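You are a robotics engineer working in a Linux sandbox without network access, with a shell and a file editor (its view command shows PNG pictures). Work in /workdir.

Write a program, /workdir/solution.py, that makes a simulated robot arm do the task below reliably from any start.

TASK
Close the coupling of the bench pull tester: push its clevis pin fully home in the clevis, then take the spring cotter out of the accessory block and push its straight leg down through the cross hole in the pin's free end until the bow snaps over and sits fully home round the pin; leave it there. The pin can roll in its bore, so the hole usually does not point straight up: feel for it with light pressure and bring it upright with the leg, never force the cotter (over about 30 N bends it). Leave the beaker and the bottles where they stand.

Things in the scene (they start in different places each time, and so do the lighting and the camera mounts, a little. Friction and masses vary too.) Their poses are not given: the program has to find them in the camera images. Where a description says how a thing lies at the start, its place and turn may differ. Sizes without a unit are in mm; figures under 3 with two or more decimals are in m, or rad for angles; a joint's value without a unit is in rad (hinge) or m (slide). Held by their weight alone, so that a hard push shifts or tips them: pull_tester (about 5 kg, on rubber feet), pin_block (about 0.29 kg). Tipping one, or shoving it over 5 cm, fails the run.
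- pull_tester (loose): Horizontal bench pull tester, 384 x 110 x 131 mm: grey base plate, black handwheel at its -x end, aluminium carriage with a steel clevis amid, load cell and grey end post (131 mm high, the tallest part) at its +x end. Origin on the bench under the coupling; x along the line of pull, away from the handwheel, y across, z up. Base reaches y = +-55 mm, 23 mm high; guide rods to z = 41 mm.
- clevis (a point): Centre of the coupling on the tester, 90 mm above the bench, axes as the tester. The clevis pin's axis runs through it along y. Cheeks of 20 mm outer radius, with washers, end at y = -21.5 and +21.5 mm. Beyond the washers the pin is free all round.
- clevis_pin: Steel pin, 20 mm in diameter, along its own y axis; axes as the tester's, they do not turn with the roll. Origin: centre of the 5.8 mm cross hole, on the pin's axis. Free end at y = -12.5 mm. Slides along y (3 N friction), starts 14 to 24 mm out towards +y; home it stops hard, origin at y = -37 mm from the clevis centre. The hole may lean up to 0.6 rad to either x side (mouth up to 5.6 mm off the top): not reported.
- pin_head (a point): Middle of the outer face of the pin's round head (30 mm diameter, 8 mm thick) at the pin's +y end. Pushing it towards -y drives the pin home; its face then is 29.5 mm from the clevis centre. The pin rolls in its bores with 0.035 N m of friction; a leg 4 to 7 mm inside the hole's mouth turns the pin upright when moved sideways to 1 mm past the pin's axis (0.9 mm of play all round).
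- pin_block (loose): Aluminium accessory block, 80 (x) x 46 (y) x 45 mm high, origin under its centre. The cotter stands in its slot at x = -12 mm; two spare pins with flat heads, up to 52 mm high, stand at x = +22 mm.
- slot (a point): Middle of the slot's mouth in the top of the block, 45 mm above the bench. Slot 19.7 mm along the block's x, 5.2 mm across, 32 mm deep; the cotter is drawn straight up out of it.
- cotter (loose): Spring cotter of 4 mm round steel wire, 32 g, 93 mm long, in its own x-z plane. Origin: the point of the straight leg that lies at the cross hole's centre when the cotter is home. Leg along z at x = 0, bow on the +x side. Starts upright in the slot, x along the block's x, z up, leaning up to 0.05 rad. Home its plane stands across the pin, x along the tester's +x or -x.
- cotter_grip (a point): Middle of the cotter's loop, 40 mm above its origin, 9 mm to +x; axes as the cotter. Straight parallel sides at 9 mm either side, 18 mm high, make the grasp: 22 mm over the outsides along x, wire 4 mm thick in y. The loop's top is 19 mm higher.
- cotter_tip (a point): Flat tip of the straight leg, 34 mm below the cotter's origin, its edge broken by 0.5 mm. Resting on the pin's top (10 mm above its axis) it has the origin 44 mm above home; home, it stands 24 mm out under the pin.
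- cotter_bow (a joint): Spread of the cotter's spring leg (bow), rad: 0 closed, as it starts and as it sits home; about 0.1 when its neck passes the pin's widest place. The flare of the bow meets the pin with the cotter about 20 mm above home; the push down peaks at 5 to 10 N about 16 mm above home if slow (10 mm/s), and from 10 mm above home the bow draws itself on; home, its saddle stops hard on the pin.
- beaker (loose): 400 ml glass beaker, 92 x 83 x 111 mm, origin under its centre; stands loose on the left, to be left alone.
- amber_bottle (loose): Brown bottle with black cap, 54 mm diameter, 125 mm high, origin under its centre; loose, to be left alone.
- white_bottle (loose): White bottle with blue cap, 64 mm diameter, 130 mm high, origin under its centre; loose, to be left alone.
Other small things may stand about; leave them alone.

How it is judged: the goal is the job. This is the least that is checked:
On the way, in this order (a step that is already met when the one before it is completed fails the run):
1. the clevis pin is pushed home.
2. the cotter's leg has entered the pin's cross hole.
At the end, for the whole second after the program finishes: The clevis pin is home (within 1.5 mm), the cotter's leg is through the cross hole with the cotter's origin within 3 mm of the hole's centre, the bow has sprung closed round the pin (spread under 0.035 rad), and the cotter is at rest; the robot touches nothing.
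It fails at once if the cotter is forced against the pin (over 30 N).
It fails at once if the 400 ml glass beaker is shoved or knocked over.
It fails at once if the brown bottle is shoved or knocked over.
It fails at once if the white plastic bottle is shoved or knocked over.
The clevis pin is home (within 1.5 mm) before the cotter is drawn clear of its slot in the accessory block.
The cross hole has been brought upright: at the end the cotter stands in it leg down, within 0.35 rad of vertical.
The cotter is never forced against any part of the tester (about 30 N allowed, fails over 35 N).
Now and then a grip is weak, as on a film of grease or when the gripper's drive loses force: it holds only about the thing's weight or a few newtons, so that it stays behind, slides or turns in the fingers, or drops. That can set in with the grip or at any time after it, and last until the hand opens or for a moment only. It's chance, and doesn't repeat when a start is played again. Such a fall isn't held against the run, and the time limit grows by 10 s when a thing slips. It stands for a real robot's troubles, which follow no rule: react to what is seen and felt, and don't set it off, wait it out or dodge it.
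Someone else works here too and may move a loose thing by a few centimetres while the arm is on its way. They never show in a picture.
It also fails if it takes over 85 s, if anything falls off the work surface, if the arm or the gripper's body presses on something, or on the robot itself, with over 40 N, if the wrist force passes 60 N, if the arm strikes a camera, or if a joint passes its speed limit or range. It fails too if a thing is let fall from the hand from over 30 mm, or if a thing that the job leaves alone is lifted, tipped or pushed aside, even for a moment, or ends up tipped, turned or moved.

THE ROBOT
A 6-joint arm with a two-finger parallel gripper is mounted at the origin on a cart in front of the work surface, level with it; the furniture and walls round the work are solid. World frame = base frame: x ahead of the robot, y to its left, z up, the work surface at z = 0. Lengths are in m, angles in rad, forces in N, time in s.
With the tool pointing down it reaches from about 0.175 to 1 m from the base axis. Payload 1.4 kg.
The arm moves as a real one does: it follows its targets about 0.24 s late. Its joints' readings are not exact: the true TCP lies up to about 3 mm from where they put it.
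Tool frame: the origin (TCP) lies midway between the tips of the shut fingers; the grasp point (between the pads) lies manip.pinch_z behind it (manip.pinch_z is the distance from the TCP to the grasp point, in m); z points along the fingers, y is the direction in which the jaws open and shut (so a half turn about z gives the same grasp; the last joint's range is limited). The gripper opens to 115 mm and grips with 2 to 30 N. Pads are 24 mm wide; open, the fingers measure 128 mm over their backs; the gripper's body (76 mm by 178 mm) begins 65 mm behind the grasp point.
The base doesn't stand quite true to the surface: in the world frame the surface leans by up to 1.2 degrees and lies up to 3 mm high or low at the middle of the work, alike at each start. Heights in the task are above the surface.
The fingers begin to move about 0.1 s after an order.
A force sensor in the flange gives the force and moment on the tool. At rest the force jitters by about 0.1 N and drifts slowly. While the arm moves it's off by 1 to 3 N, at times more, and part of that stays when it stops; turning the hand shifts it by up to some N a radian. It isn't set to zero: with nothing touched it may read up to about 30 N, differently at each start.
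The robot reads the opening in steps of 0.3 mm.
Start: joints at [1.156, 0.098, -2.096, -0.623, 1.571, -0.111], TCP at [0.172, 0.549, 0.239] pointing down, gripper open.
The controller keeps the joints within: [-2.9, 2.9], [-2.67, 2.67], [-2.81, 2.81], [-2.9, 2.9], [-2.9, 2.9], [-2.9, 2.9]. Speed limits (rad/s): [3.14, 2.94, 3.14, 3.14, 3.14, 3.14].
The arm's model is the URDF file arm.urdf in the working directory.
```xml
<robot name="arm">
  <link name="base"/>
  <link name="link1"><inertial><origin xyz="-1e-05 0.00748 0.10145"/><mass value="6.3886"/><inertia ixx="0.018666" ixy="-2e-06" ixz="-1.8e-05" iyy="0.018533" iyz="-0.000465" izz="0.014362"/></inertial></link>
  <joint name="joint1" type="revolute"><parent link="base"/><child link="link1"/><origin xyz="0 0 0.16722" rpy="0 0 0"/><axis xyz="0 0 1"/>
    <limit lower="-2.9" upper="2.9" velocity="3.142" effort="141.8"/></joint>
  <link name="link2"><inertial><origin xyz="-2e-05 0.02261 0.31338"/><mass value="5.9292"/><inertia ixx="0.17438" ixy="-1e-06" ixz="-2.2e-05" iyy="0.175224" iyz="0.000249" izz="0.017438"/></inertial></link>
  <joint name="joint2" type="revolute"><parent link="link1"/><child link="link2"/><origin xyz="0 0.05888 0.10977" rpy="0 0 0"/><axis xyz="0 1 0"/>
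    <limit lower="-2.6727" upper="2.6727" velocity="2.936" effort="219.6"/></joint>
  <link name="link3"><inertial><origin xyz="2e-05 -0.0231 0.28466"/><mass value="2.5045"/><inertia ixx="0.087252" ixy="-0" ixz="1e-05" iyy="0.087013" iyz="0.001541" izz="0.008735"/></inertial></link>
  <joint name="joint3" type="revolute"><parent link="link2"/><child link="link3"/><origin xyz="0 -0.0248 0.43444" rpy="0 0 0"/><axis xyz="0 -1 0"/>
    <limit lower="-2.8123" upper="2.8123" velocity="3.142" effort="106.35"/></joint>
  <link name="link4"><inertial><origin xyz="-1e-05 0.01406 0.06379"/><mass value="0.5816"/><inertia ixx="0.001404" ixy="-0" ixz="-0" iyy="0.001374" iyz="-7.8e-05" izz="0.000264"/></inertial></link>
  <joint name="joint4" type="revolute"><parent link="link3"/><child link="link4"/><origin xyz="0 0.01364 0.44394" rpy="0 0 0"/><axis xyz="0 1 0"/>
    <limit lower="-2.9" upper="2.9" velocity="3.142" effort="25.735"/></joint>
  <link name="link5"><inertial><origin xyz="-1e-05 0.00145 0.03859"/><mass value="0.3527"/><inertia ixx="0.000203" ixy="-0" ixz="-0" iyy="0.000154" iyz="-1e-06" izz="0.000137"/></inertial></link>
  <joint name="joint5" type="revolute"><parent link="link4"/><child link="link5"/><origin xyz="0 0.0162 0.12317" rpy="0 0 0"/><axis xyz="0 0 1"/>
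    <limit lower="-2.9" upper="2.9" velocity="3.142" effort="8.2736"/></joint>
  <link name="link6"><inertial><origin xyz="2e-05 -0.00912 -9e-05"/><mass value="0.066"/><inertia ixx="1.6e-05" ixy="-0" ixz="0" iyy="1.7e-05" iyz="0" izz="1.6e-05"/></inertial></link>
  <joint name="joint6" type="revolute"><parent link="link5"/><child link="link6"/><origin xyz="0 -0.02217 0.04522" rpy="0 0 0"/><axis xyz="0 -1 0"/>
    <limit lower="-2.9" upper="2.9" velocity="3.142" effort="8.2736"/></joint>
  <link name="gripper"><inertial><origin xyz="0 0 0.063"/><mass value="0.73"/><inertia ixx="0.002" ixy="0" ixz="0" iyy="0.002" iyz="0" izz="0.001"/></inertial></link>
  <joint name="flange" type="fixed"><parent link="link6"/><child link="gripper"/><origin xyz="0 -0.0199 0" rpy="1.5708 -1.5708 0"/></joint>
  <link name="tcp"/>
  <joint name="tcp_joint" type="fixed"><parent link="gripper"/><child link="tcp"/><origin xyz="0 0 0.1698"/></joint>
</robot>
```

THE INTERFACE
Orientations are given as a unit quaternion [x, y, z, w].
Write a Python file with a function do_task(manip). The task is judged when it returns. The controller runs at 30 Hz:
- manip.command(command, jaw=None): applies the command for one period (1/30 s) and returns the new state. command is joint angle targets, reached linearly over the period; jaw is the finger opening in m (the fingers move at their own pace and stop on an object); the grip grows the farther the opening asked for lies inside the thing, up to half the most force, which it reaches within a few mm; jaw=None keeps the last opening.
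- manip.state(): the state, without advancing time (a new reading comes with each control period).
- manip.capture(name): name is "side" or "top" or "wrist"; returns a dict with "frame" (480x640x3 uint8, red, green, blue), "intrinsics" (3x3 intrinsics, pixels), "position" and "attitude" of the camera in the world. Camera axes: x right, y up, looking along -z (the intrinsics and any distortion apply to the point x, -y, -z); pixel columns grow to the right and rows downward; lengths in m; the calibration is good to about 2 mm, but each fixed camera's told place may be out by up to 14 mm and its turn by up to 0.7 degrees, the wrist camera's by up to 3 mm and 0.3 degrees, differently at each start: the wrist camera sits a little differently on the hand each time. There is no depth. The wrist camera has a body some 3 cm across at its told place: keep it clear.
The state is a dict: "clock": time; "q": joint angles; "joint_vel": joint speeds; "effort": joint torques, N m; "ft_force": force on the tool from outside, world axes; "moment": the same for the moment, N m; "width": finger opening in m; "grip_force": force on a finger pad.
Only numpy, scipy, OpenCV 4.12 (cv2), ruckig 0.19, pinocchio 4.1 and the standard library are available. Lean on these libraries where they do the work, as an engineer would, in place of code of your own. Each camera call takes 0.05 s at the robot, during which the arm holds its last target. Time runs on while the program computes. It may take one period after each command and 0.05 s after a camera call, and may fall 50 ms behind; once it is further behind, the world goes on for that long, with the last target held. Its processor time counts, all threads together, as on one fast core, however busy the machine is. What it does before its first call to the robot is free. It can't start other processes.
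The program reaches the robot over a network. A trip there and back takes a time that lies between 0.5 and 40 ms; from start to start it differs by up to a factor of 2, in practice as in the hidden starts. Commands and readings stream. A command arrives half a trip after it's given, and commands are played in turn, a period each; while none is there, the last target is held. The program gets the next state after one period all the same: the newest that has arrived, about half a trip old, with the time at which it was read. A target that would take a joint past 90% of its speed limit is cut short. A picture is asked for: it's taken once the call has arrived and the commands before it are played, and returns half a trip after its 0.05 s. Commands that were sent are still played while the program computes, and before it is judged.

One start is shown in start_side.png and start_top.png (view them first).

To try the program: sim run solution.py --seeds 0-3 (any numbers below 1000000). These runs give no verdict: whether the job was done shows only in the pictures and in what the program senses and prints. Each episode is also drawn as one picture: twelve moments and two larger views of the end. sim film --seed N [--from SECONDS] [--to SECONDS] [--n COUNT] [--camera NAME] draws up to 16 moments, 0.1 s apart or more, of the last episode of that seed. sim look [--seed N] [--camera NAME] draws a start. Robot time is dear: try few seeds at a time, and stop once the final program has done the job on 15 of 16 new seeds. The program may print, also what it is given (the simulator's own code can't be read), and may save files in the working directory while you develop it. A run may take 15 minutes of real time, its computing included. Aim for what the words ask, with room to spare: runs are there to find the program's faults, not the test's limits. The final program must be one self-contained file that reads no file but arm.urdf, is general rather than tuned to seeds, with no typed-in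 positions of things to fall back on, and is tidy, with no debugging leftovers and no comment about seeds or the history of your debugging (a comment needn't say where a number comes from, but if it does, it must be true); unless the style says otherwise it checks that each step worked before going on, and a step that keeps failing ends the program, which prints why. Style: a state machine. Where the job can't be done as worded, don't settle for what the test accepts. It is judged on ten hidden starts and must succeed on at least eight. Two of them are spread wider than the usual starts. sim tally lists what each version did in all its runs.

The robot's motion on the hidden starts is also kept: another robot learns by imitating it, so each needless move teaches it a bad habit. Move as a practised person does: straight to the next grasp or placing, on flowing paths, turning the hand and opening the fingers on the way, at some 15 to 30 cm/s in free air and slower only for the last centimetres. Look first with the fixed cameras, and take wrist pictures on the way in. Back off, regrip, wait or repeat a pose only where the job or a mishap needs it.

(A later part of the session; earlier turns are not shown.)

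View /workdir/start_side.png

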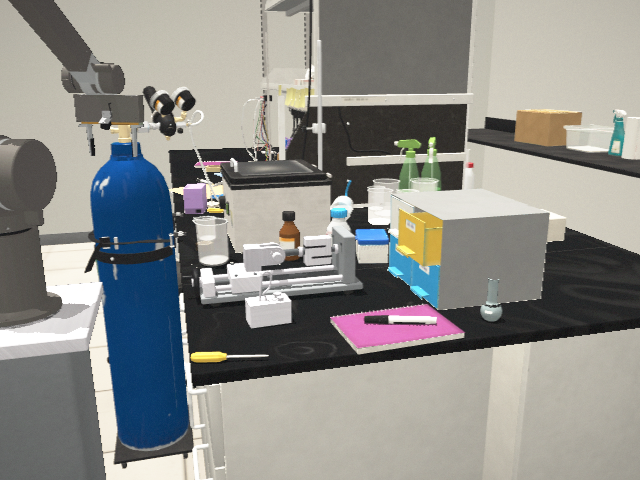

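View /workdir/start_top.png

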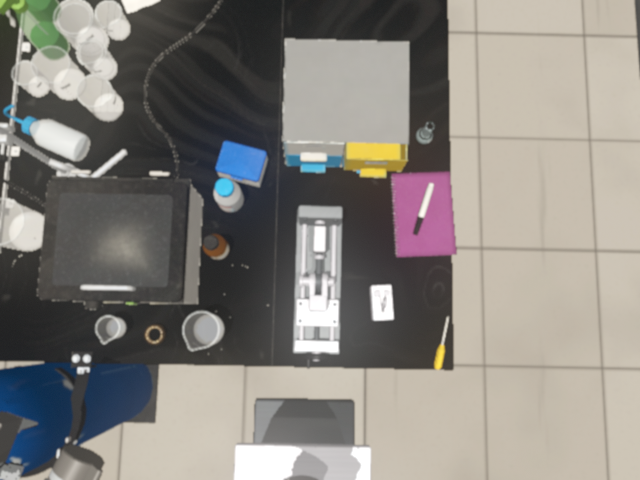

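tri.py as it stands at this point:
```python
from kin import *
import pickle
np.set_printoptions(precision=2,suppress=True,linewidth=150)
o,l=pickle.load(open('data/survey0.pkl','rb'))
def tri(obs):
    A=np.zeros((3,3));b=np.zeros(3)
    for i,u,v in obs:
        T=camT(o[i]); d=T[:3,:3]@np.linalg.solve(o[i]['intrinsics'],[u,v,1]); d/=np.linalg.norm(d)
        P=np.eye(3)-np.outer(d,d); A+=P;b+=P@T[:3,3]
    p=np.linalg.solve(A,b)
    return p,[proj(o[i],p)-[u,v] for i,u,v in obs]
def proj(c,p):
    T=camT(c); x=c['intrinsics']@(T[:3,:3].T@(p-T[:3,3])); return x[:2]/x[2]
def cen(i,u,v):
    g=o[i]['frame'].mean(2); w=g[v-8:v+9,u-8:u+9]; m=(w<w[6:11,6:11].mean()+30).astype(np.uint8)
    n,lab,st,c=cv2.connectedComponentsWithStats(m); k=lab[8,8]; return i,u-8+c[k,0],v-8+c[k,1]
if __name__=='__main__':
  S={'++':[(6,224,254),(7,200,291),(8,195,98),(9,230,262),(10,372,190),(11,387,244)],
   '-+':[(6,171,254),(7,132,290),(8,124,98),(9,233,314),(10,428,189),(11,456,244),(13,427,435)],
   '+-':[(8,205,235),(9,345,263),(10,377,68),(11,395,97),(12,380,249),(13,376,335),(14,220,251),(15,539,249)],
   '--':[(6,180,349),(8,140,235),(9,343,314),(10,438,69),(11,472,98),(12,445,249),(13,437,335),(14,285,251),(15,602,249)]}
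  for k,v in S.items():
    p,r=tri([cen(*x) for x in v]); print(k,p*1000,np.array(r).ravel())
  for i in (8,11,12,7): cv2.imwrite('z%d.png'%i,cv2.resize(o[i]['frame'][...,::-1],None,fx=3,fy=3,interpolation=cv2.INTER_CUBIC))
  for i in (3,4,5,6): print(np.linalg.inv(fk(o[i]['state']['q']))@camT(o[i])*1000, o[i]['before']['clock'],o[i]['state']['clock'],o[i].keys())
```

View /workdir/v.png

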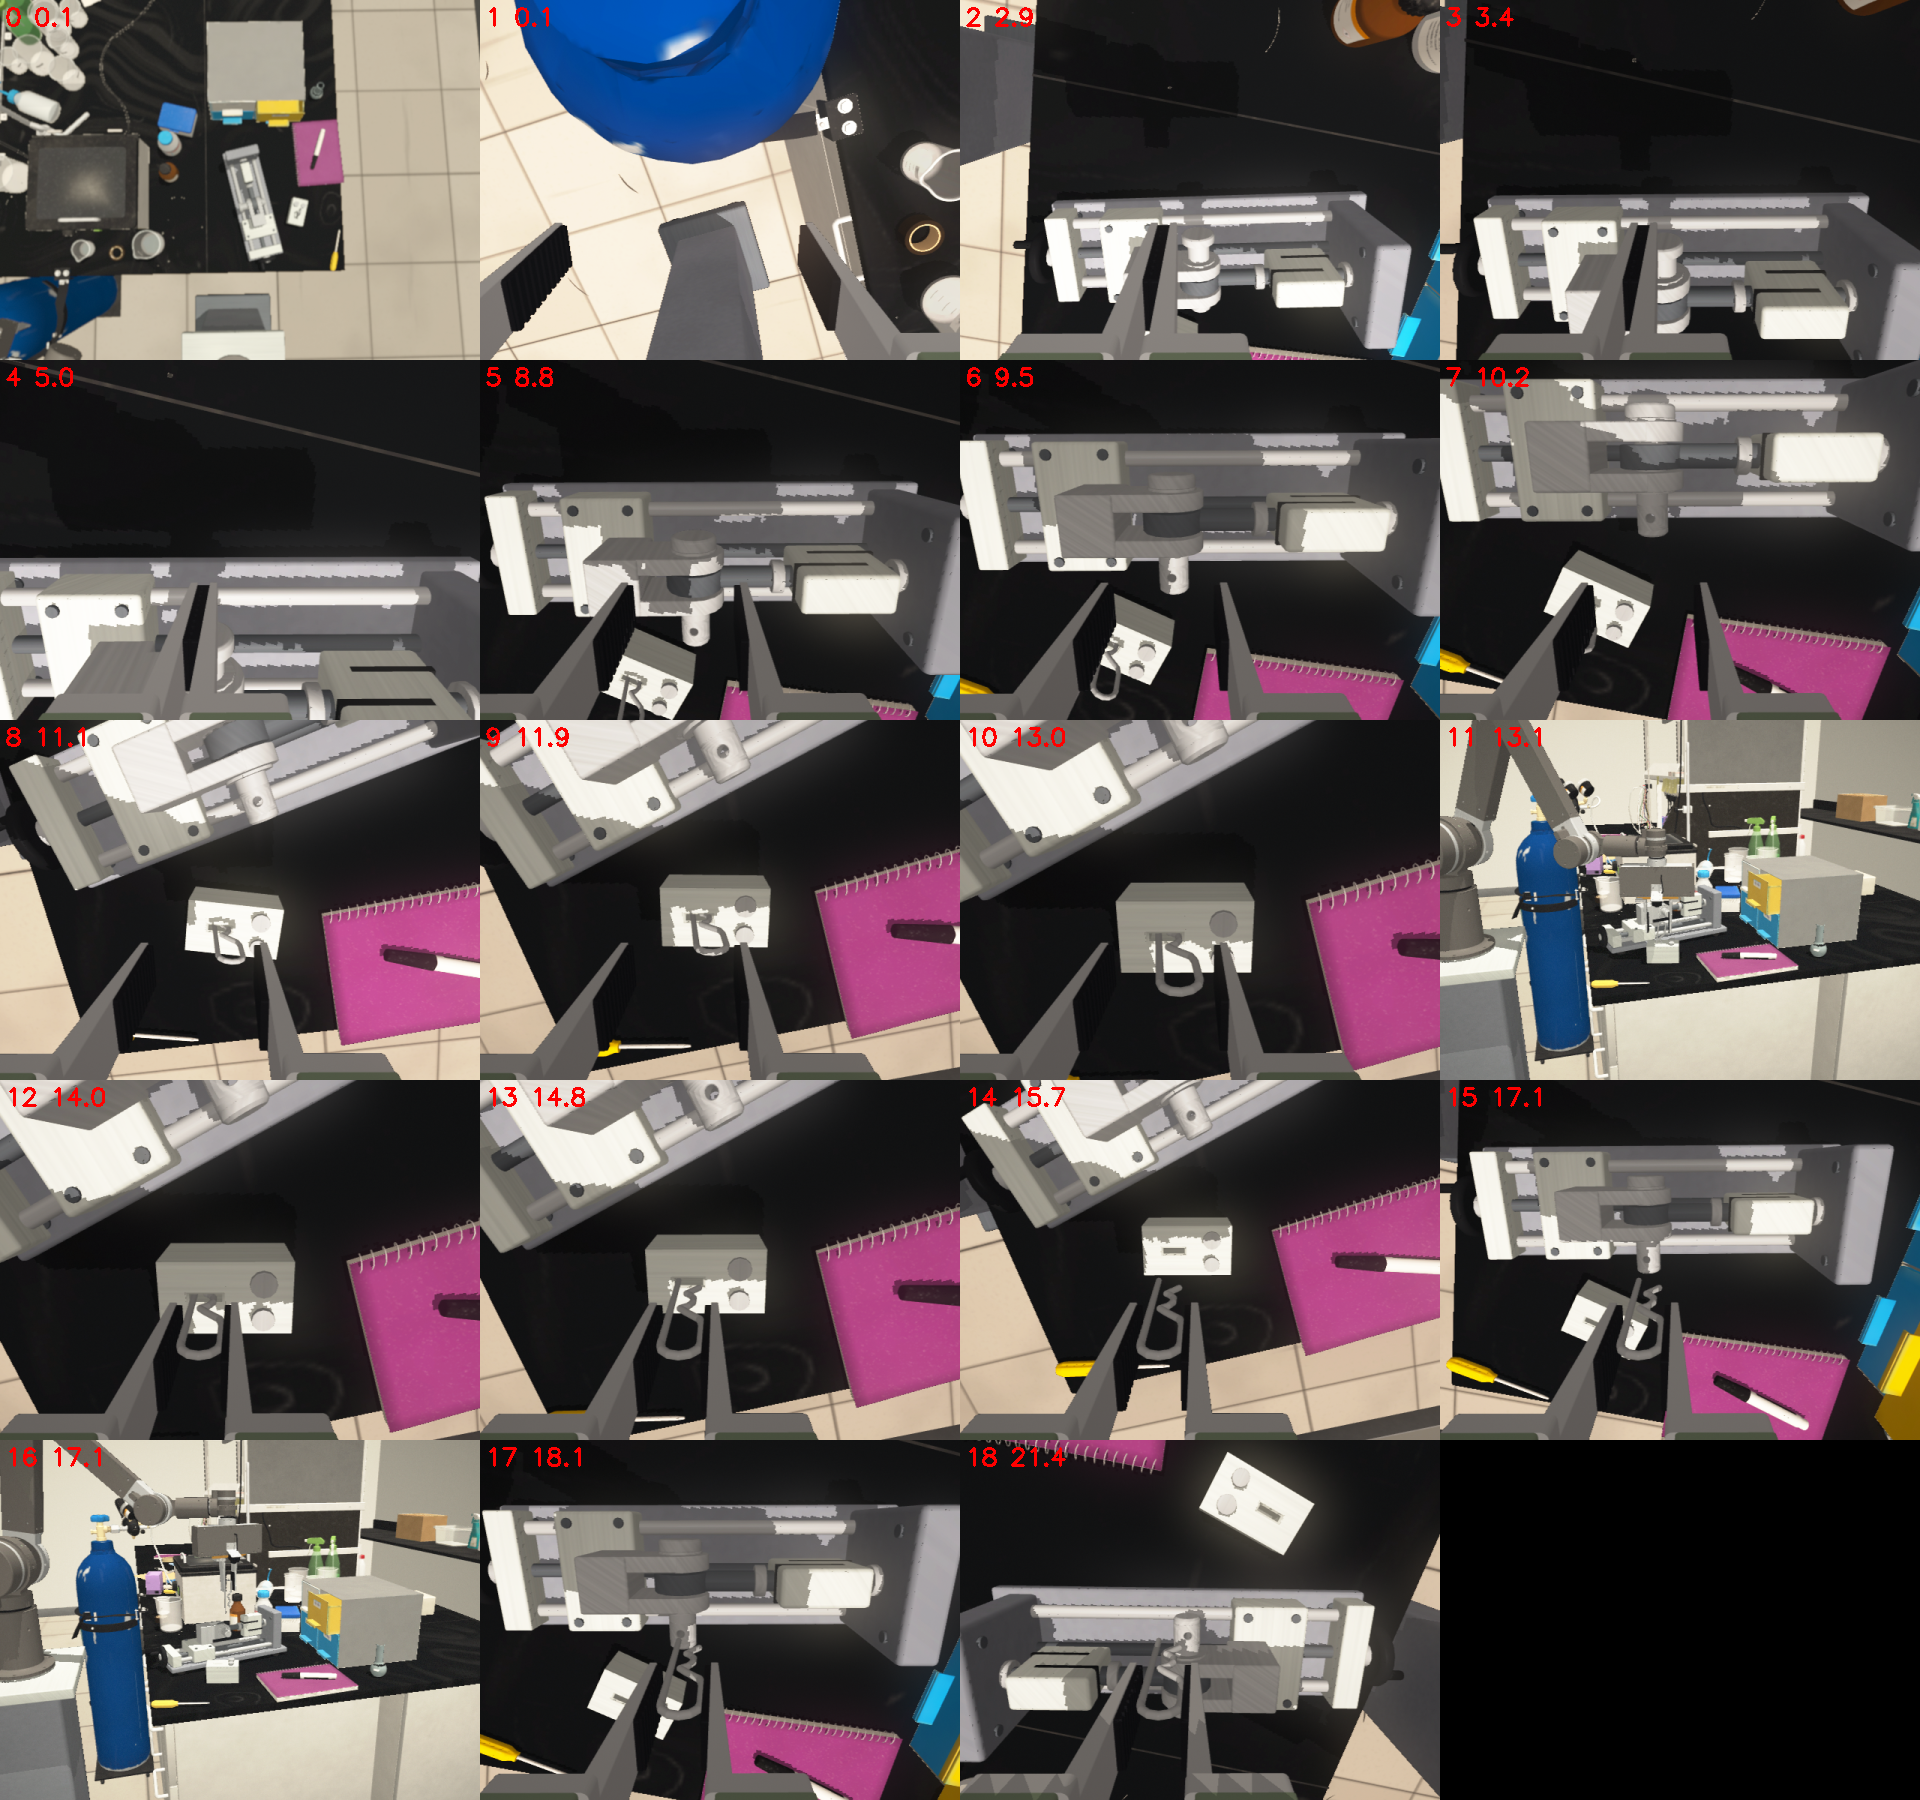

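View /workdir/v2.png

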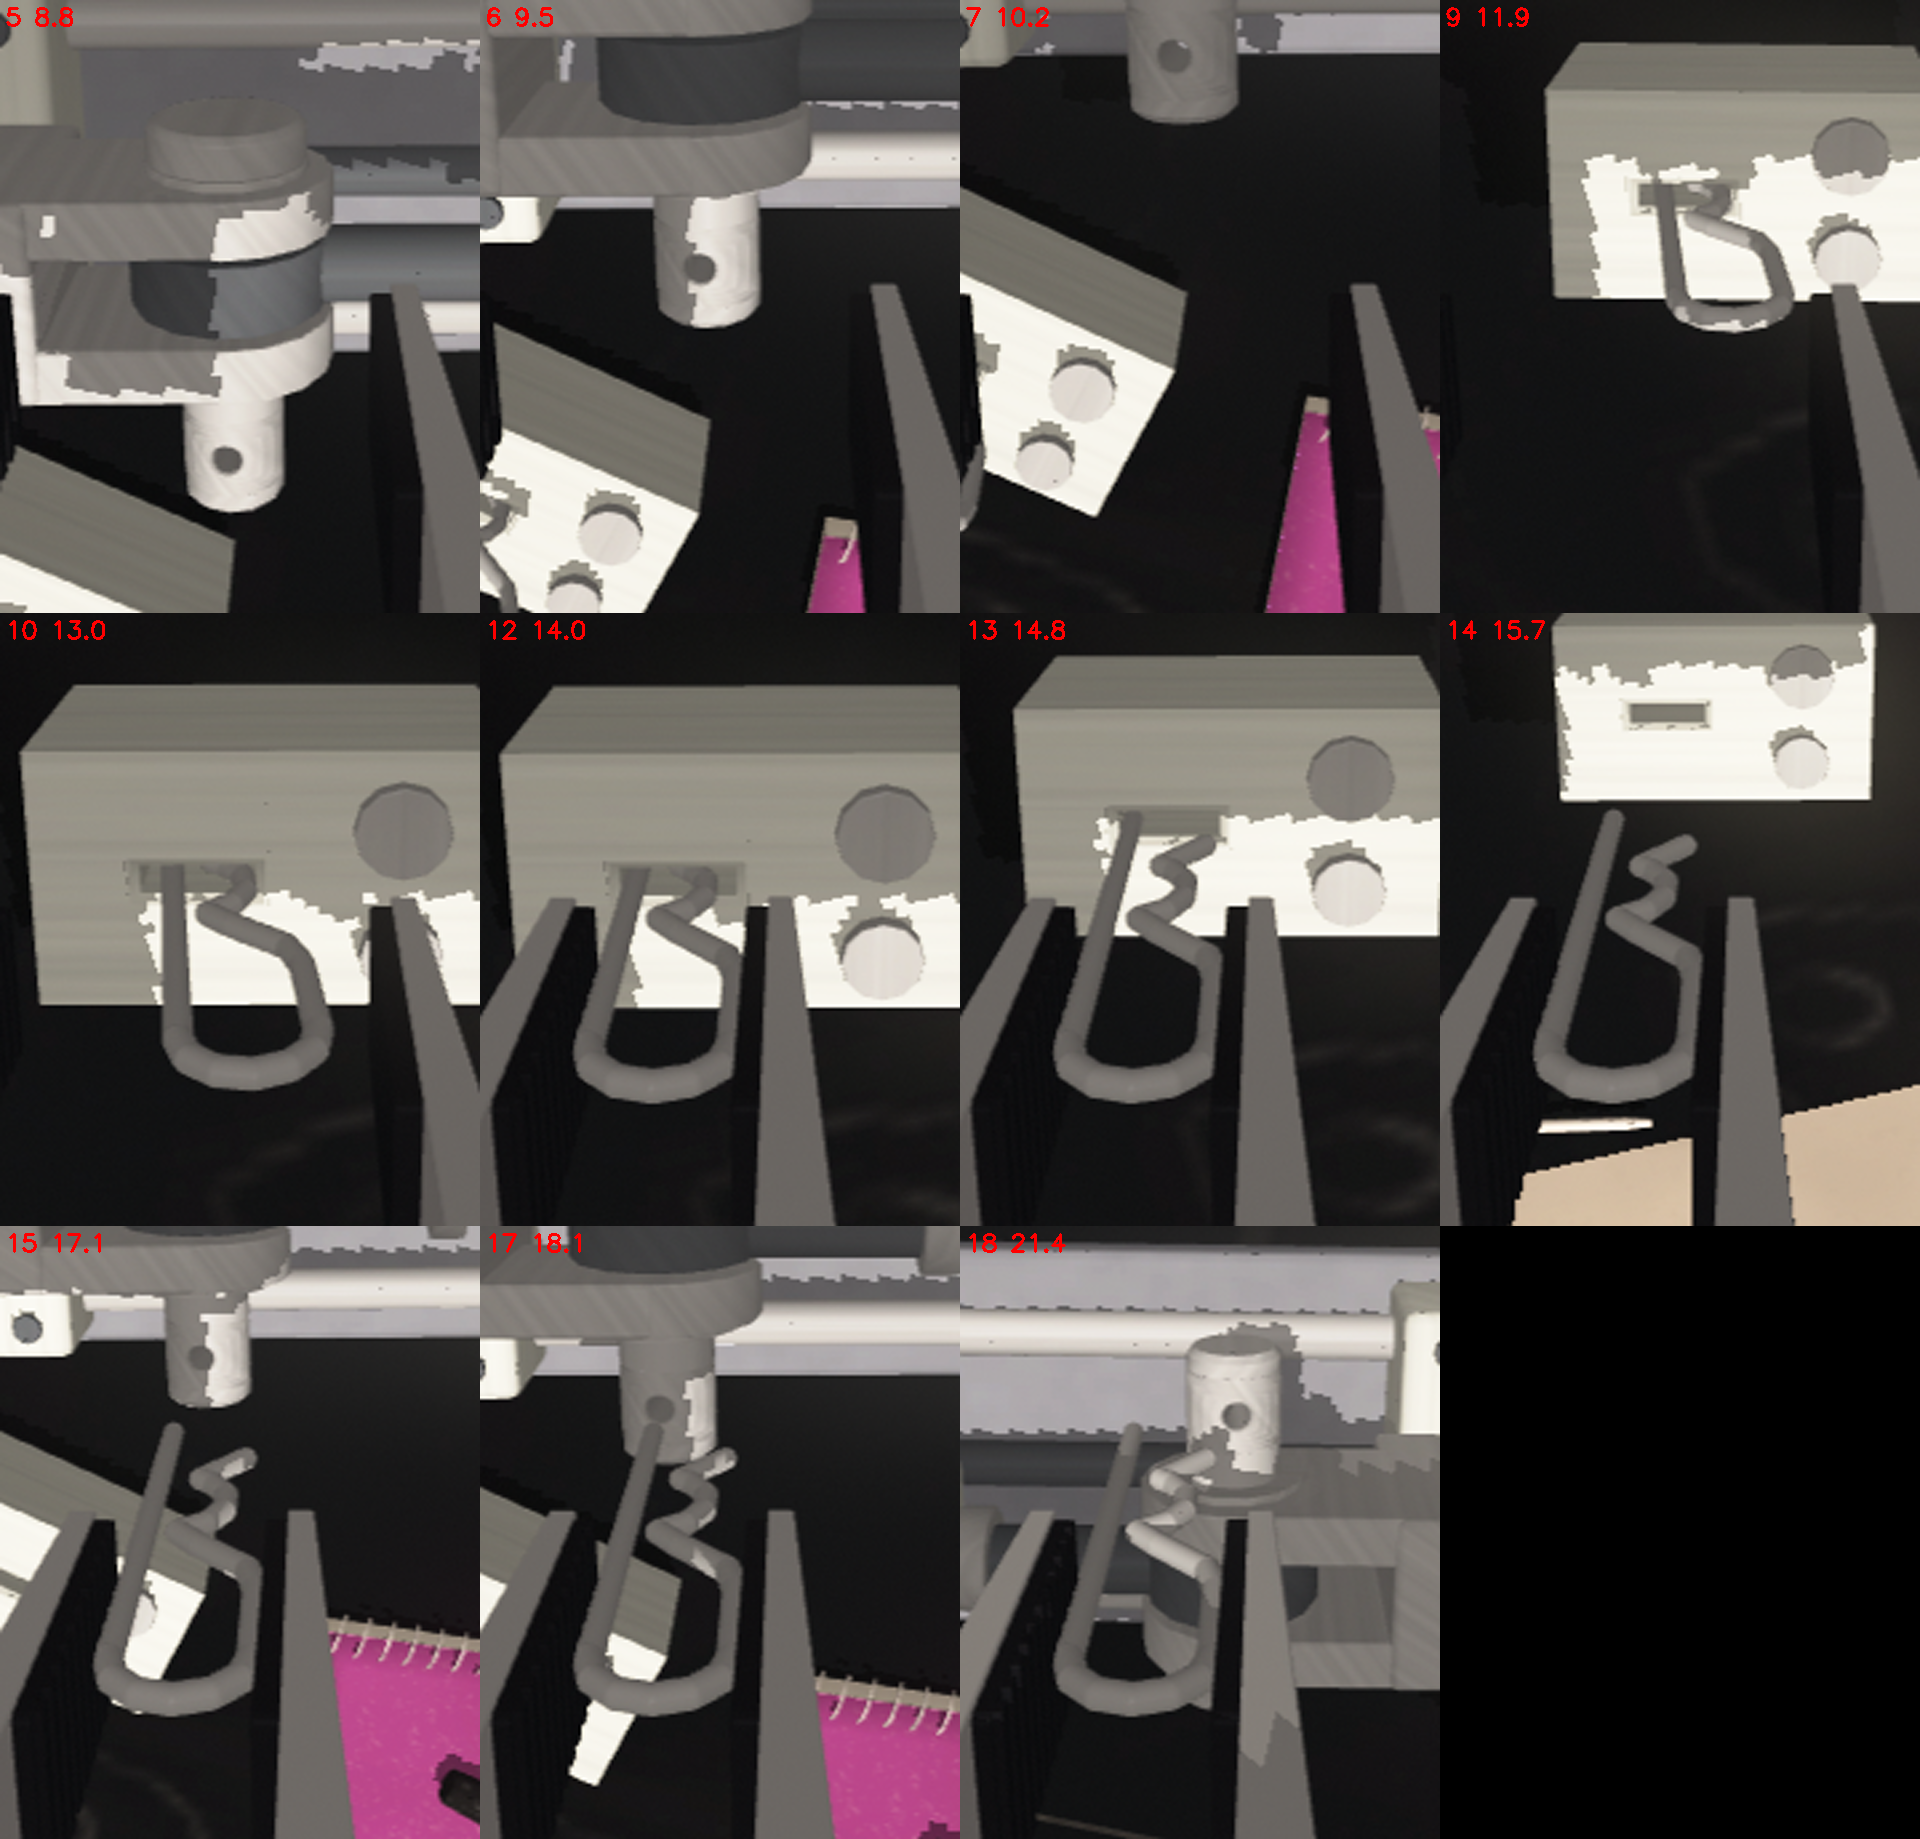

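```bash
cd /workdir; cat core.py mid.py > lib.py; cat > t.py <<'E'
from lib import *
import pickle,glob
from scipy.optimize import least_squares
np.set_printoptions(precision=2,suppress=True,linewidth=150)
shots,log,ex=pickle.load(open(sorted(glob.glob('data/run*'))[0],'rb'))
def P(i):
    p=Picture(shots[i]); p.tool=p.pose@inv(ex['told']); p.pose=p.tool@ex['mount']; return p
G=inv(frame((9,0,28.5),turn(np.pi/2*Z)@DOWN))  # cotter in tool
p=P(14)
C=inv(p.tool@G)@p.pose
pts=[]
for u,v in [(1614,815),(1548,1055),(1565,1075),(1612,1087),(1660,1077),(1681,1058),(1691,960),(1615,918),(1668,893),(1668,880),(1640,865),(1688,845)]:
    uv=np.array([(u-1440+.5)/2.6667+200-.5,(v-613+.5)/2.6667+190-.5,1]); d=C[:3,:3]@inv(p.K)@uv; q=C[:3,3]-d*C[1,3]/d[1]; print(q); pts.append(q[[0,2]])
v0=np.array([48,2.64,54.4,57,30,4.2,16, 11.9,4,12,-3,8,-10,14,-18.])
def path(v):
    arc=[(9-9*np.cos(a),48+9*np.sin(a)) for a in np.linspace(0,np.pi,7)]
    pp=[(0,-34)]+arc+[(18,v[0])]+list(v[1:].reshape(-1,2)); return np.array([(x,0,z) for x,z in pp])
def shape(v,ns=None):
    s=Shape(1.5)
    if ns is not None:
        it=iter(ns); s._line=lambda a,b:(lambda n:a+np.outer((np.arange(n)+.5)/n,b-a))(next(it))
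    else:
        s.ns=[]; ol=s._line
        def line(a,b):
            r=ol(a,b); s.ns.append(len(r)); return r
        s._line=line
    s.wire(path(v),2); s.cylinder(2,(-34,-30),(0,0),1.8,rims=(0,),sides=False); return s
pts=np.array(pts); v=np.concatenate([[pts[6,1]],pts[7:].ravel(),np.zeros(6)]); ns=shape(v[:-6]).ns
for reach in (5,4,3,2,2):
    pose=lambda v:p.tool@G@frame(v[-6:-3],turn(v[-3:]/50))
    Q,uv,ac,ok,rim=p.edges(shape(v[:-6],ns),pose(v)); ok&=rim; off,st=p.find_edges(uv[ok],ac[ok],reach,1); t=uv[ok]+off[:,None]*ac[ok]; vv=v.copy()
    def res(x): return np.concatenate([((p.edges(shape(x[:-6],ns),pose(x))[1][ok]-t)*ac[ok]).sum(1)*np.clip(st/12,0,1),(x-vv)*.3])
    r=least_squares(res,v,loss='cauchy',f_scale=reach/5); v=r.x
print(v,np.median(abs(r.fun)))
im=cv2.resize(p.rgb[230:420,200:340,::-1],None,fx=6,fy=6,interpolation=cv2.INTER_CUBIC)
Q,uv,ac,ok,rim=p.edges(shape(v[:-6],ns),pose(v))
for u in uv[ok&rim]-[200,230]: cv2.circle(im,tuple(np.round(u*6+2.5).astype(int)),2,(0,0,255),-1)
cv2.imwrite('v.png',im)
E
python t.py
```

View /workdir/v.png

```text
[ -0.89   0.   -36.37]
[ 0.43  0.   49.58]
[ 3.2   0.   54.02]
[ 9.15  0.   56.58]
[14.67  0.   54.5 ]
[16.96  0.   50.34]
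[16.97  0.   24.37]
[ 4.42  0.   10.19]
[12.08  0.    0.72]
[11.73  0.   -4.63]
[  6.42   0.   -11.19]
[ 14.31   0.   -20.52]
[ 24.6    5.33  11.22  11.96   3.67  12.03  -4.64   7.32 -11.04  14.48 -20.4   -1.    -1.65  -4.15   0.44   0.46  -1.11] 0.11334240539334065
```

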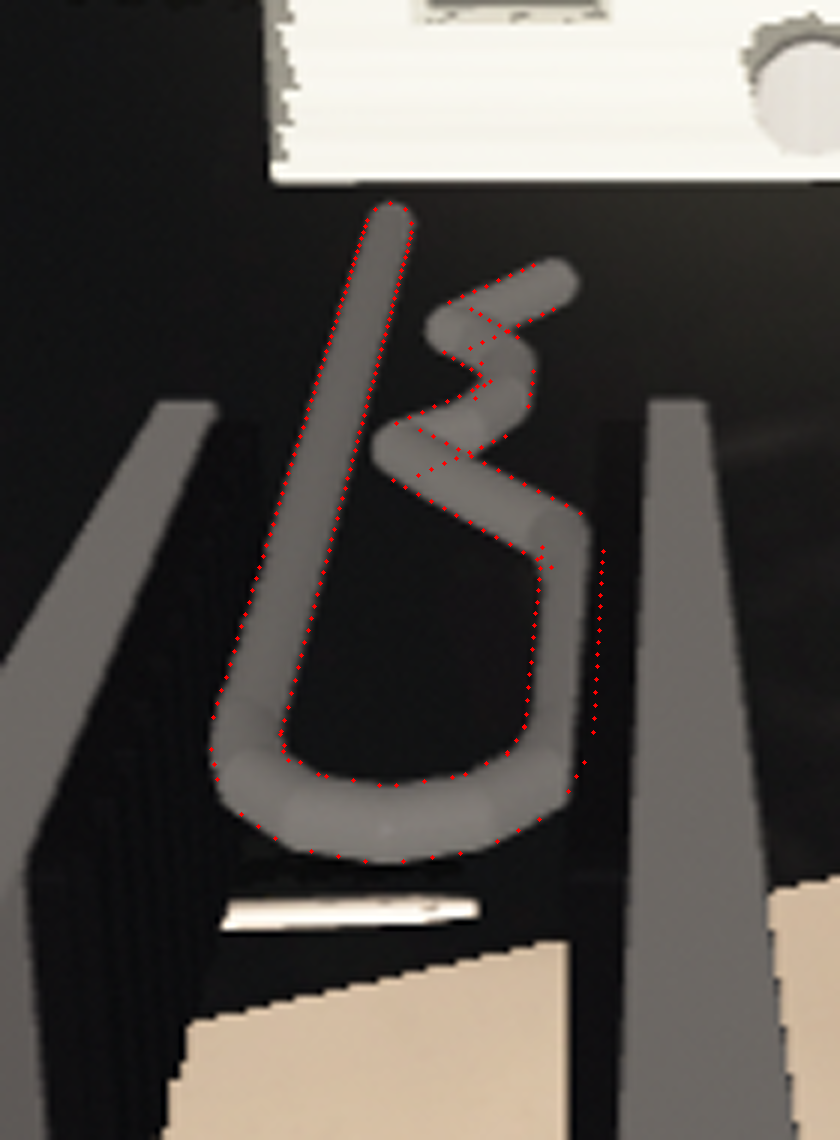

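```bash
cd /workdir; cat > t.py <<'E'
from lib import *
import pickle,glob
from scipy.optimize import least_squares
np.set_printoptions(precision=2,suppress=True,linewidth=150)
shots,log,ex=pickle.load(open(sorted(glob.glob('data/run*'))[0],'rb'))
o,l=pickle.load(open('data/survey0.pkl','rb'))
def P(c,mount):
    p=Picture(c); p.tool=p.pose@inv(ex['told']); p.pose=p.tool@mount; p.free=finger_mask(p,p.tool,c['state']['width']*1000); return p
BS=block_shape(); views=[]
m0=inv(frame((-2,.3,-2.8)))@ex['told']
for i in (8,9,12,13,15,16,17,18,19,20):
    p=P(o[i],m0); B=frame((562,-150,3),turn(.6*Z)); B=search(p,BS,B,25,(-.05,0,.05),lambda:0,1); B,sh=fit(p,BS,B,4,.01,polarity=1); print(i,B[:3,3],heading(B),sh); views.append((p,B,0))
for i in (6,8,9,10,12):
    p=P(shots[i],ex['mount']);B,sh=fit(p,BS,ex['B'],4,.01,polarity=1); print(i,B[:3,3],heading(B),sh); views.append((p,B,1 if i<12 else 2))
BB=inv(p.tool)@B
for i in (13,14,15,17):
    p=P(shots[i],ex['mount']); views.append((p,p.tool@BB,2))
def path(v):
    pp=[(0,-34),(0,v[0]),(9-v[1],v[2]),(9,v[3]),(9+v[1],v[2]),(18,v[0]),(18,v[4])]+list(v[5:].reshape(-1,2)); return np.array([(x,0,z) for x,z in pp])
def shape(v,ns=None):
    s=Shape(1.5)
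    if ns is not None:
        it=iter(ns); s._line=lambda a,b:(lambda n:a+np.outer((np.arange(n)+.5)/n,b-a))(next(it))
    else:
        s.ns=[]; ol=s._line
        def line(a,b):
            r=ol(a,b); s.ns.append(len(r)); return r
        s._line=line
    s.wire(path(v),2); s.cylinder(2,(-34,-30),(0,0),1.8,rims=(0,),sides=False); return s
v=np.concatenate([[49,6,55,57.5,24.6,5.33,11.22,11.96,3.67,12.03,-4.64,7.32,-11.04,14.48,-20.4],np.zeros(18)]); N=15;ns=shape(v[:N]).ns
v[N+6+4]=3;v[N+6]=1
def pose(v,B,k): x=v[N+6*k:][:6]; return B@frame(np.array([-19,0,47])+x[:3]*[1,1,0],turn(x[3:]/50))
for reach in (6,5,4,3,3,2,2):
    obs=[]
    for a,(p,B,k) in enumerate(views):
        Q,uv,ac,ok,rim=p.edges(shape(v[:N],ns),pose(v,B,k)); ok&=rim
        if a<15: ok&=Q[:,2]>3
        if k==2: ok&=~((Q[:,0]>18)&(Q[:,2]>28))
        off,st=p.find_edges(uv[ok],ac[ok],reach,0); obs.append((ok,uv[ok]+off[:,None]*ac[ok],ac[ok],np.clip(st/12,0,1)))
    vv=v.copy()
    def res(x):
        s=shape(x[:N],ns)
        return np.concatenate([((p.edges(s,pose(x,B,k))[1][ok]-t)*ac).sum(1)*w for (p,B,k),(ok,t,ac,w) in zip(views,obs)]+[(x-vv)*.3])
    r=least_squares(res,v,loss='cauchy',f_scale=reach/5,max_nfev=6); v=r.x
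print(v[:N],v[N:].reshape(3,6),np.median(abs(r.fun)))
ims=[]
for p,B,k in views[:-1]:
    Q,uv,ac,ok,rim=p.edges(shape(v[:N],ns),pose(v,B,k)); c=(p.project(apply(pose(v,B,k),(9,0,25)))-[40,60]).astype(int).clip(0,[560,360])
    im=cv2.resize(p.rgb[c[1]:c[1]+120,c[0]:c[0]+80,::-1],None,fx=4,fy=4,interpolation=cv2.INTER_CUBIC)
    for u in uv[ok&rim]-c: cv2.circle(im,tuple(np.round(u*4+1.5).astype(int)),1,(0,0,255),-1)
    ims.append(im)
cv2.imwrite('v.png',np.vstack([np.hstack(ims[i:i+6]) for i in (0,6,12)]))
E
python t.py
```

View /workdir/v.png

```text
8 [ 566.81 -153.91    2.5 ] 0.5485995807509946 1.0
9 [ 567.28 -152.44    2.77] 0.5492382049566805 0.9186046511627907
12 [ 568.62 -153.3     2.41] 0.5493882377105584 0.9912280701754386
13 [ 568.73 -153.69    2.74] 0.5490884342228359 1.0
15 [ 567.8  -152.67    2.9 ] 0.5515801501394784 1.0
16 [ 568.35 -153.29    4.05] 0.553825019270505 1.0
17 [ 568.03 -153.26    3.22] 0.551622306738915 0.956140350877193
18 [ 568.3  -153.26    2.59] 0.5520390926235403 0.967391304347826
19 [ 568.67 -153.65    2.82] 0.5511915993506786 1.0
20 [ 567.41 -153.35    2.79] 0.5516246725723571 1.0
6 [ 519.21 -210.46    2.46] -0.25887073156206675 0.9852941176470589
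8 [ 519.29 -211.25    2.45] -0.2600669149365056 0.9902912621359223
9 [ 519.26 -211.37    1.97] -0.2579720808653558 0.9719626168224299
10 [ 519.24 -211.26    1.77] -0.259137032912695 0.9903846153846154
12 [ 519.22 -211.21    1.74] -0.25704343334428875 1.0
[ 48.98   4.74  53.93  55.22  23.7    5.57  10.38  11.76   2.82  11.8   -5.55   7.45 -11.73  14.17 -20.64] [[ 0.54  0.93  0.   -0.31  3.65 -0.81]
 [-0.76  2.46  0.    2.57  6.25 -2.35]
 [-0.34 -0.42  0.    0.44  0.42 -1.15]] 0.23732689712734736
```

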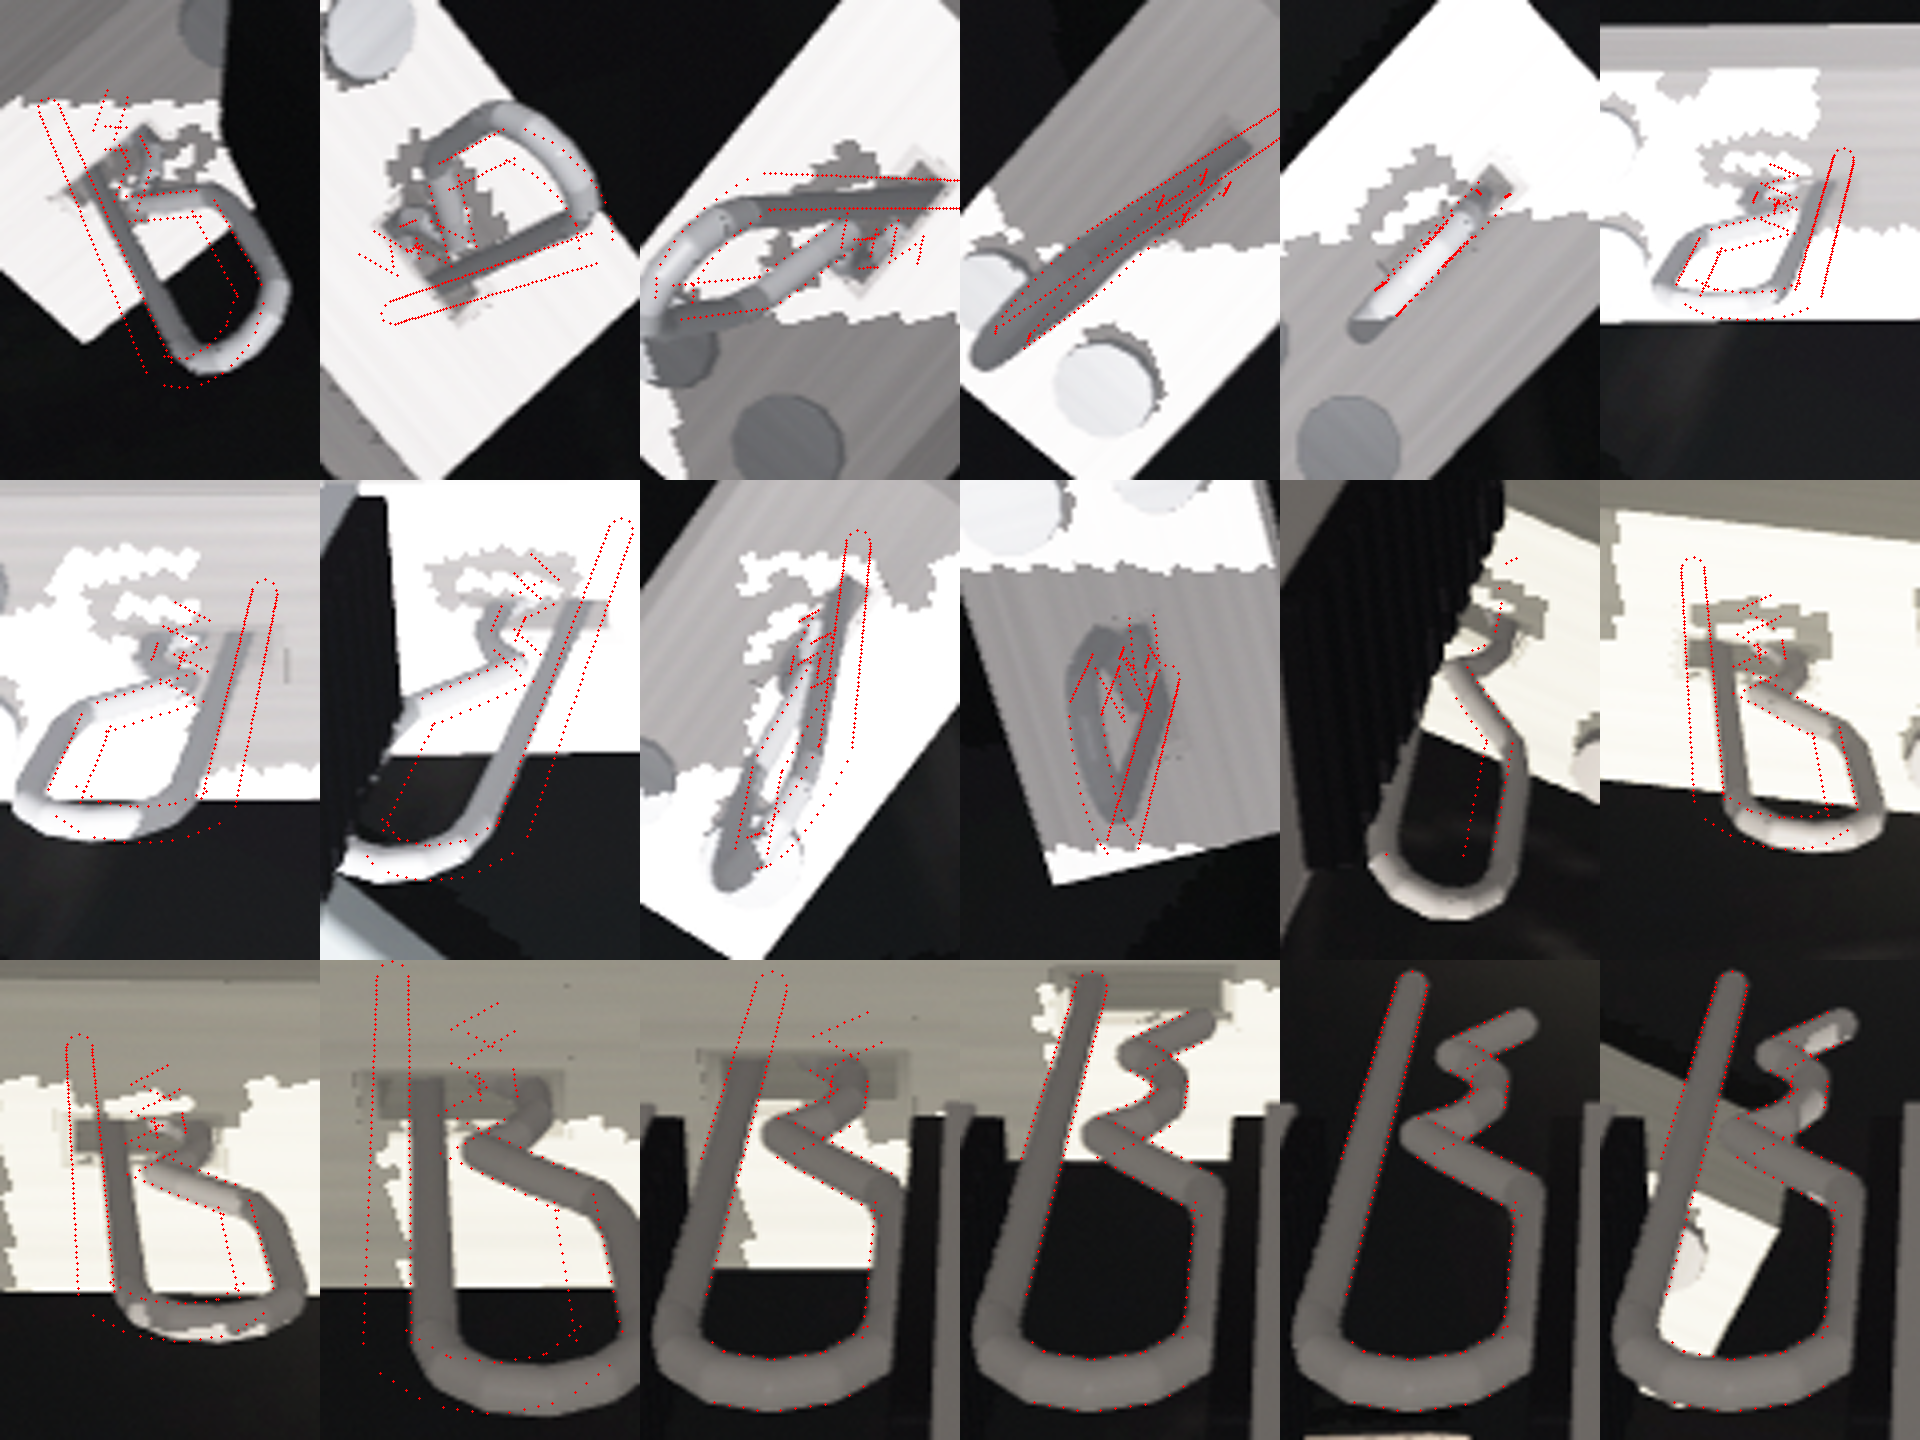

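```bash
cd /workdir; sed -i 's/^v\[N+6+4\]=3;v\[N+6\]=1/v[N+6+4]=6;v[N+6]=3.5;v[N]=3.5;v[N+4]=5/; s/(6,5,4,3,3,2,2)/(4,4,3,3,2,2,2,2)/' t.py; python t.py | tail -3
```

View /workdir/v.png

```text
[ 50.05   4.85  55.01  56.41  25.17   5.61  11.25  11.57   3.92  11.93  -4.27   7.51 -11.14  14.53 -20.38] [[ 3.06 -0.01  0.   -0.42  5.62  0.07]
 [ 3.16 -0.18  0.    0.14  6.28 -0.22]
 [-0.26 -0.14 -0.    0.11  0.51 -0.63]] 0.24435910087643098
```

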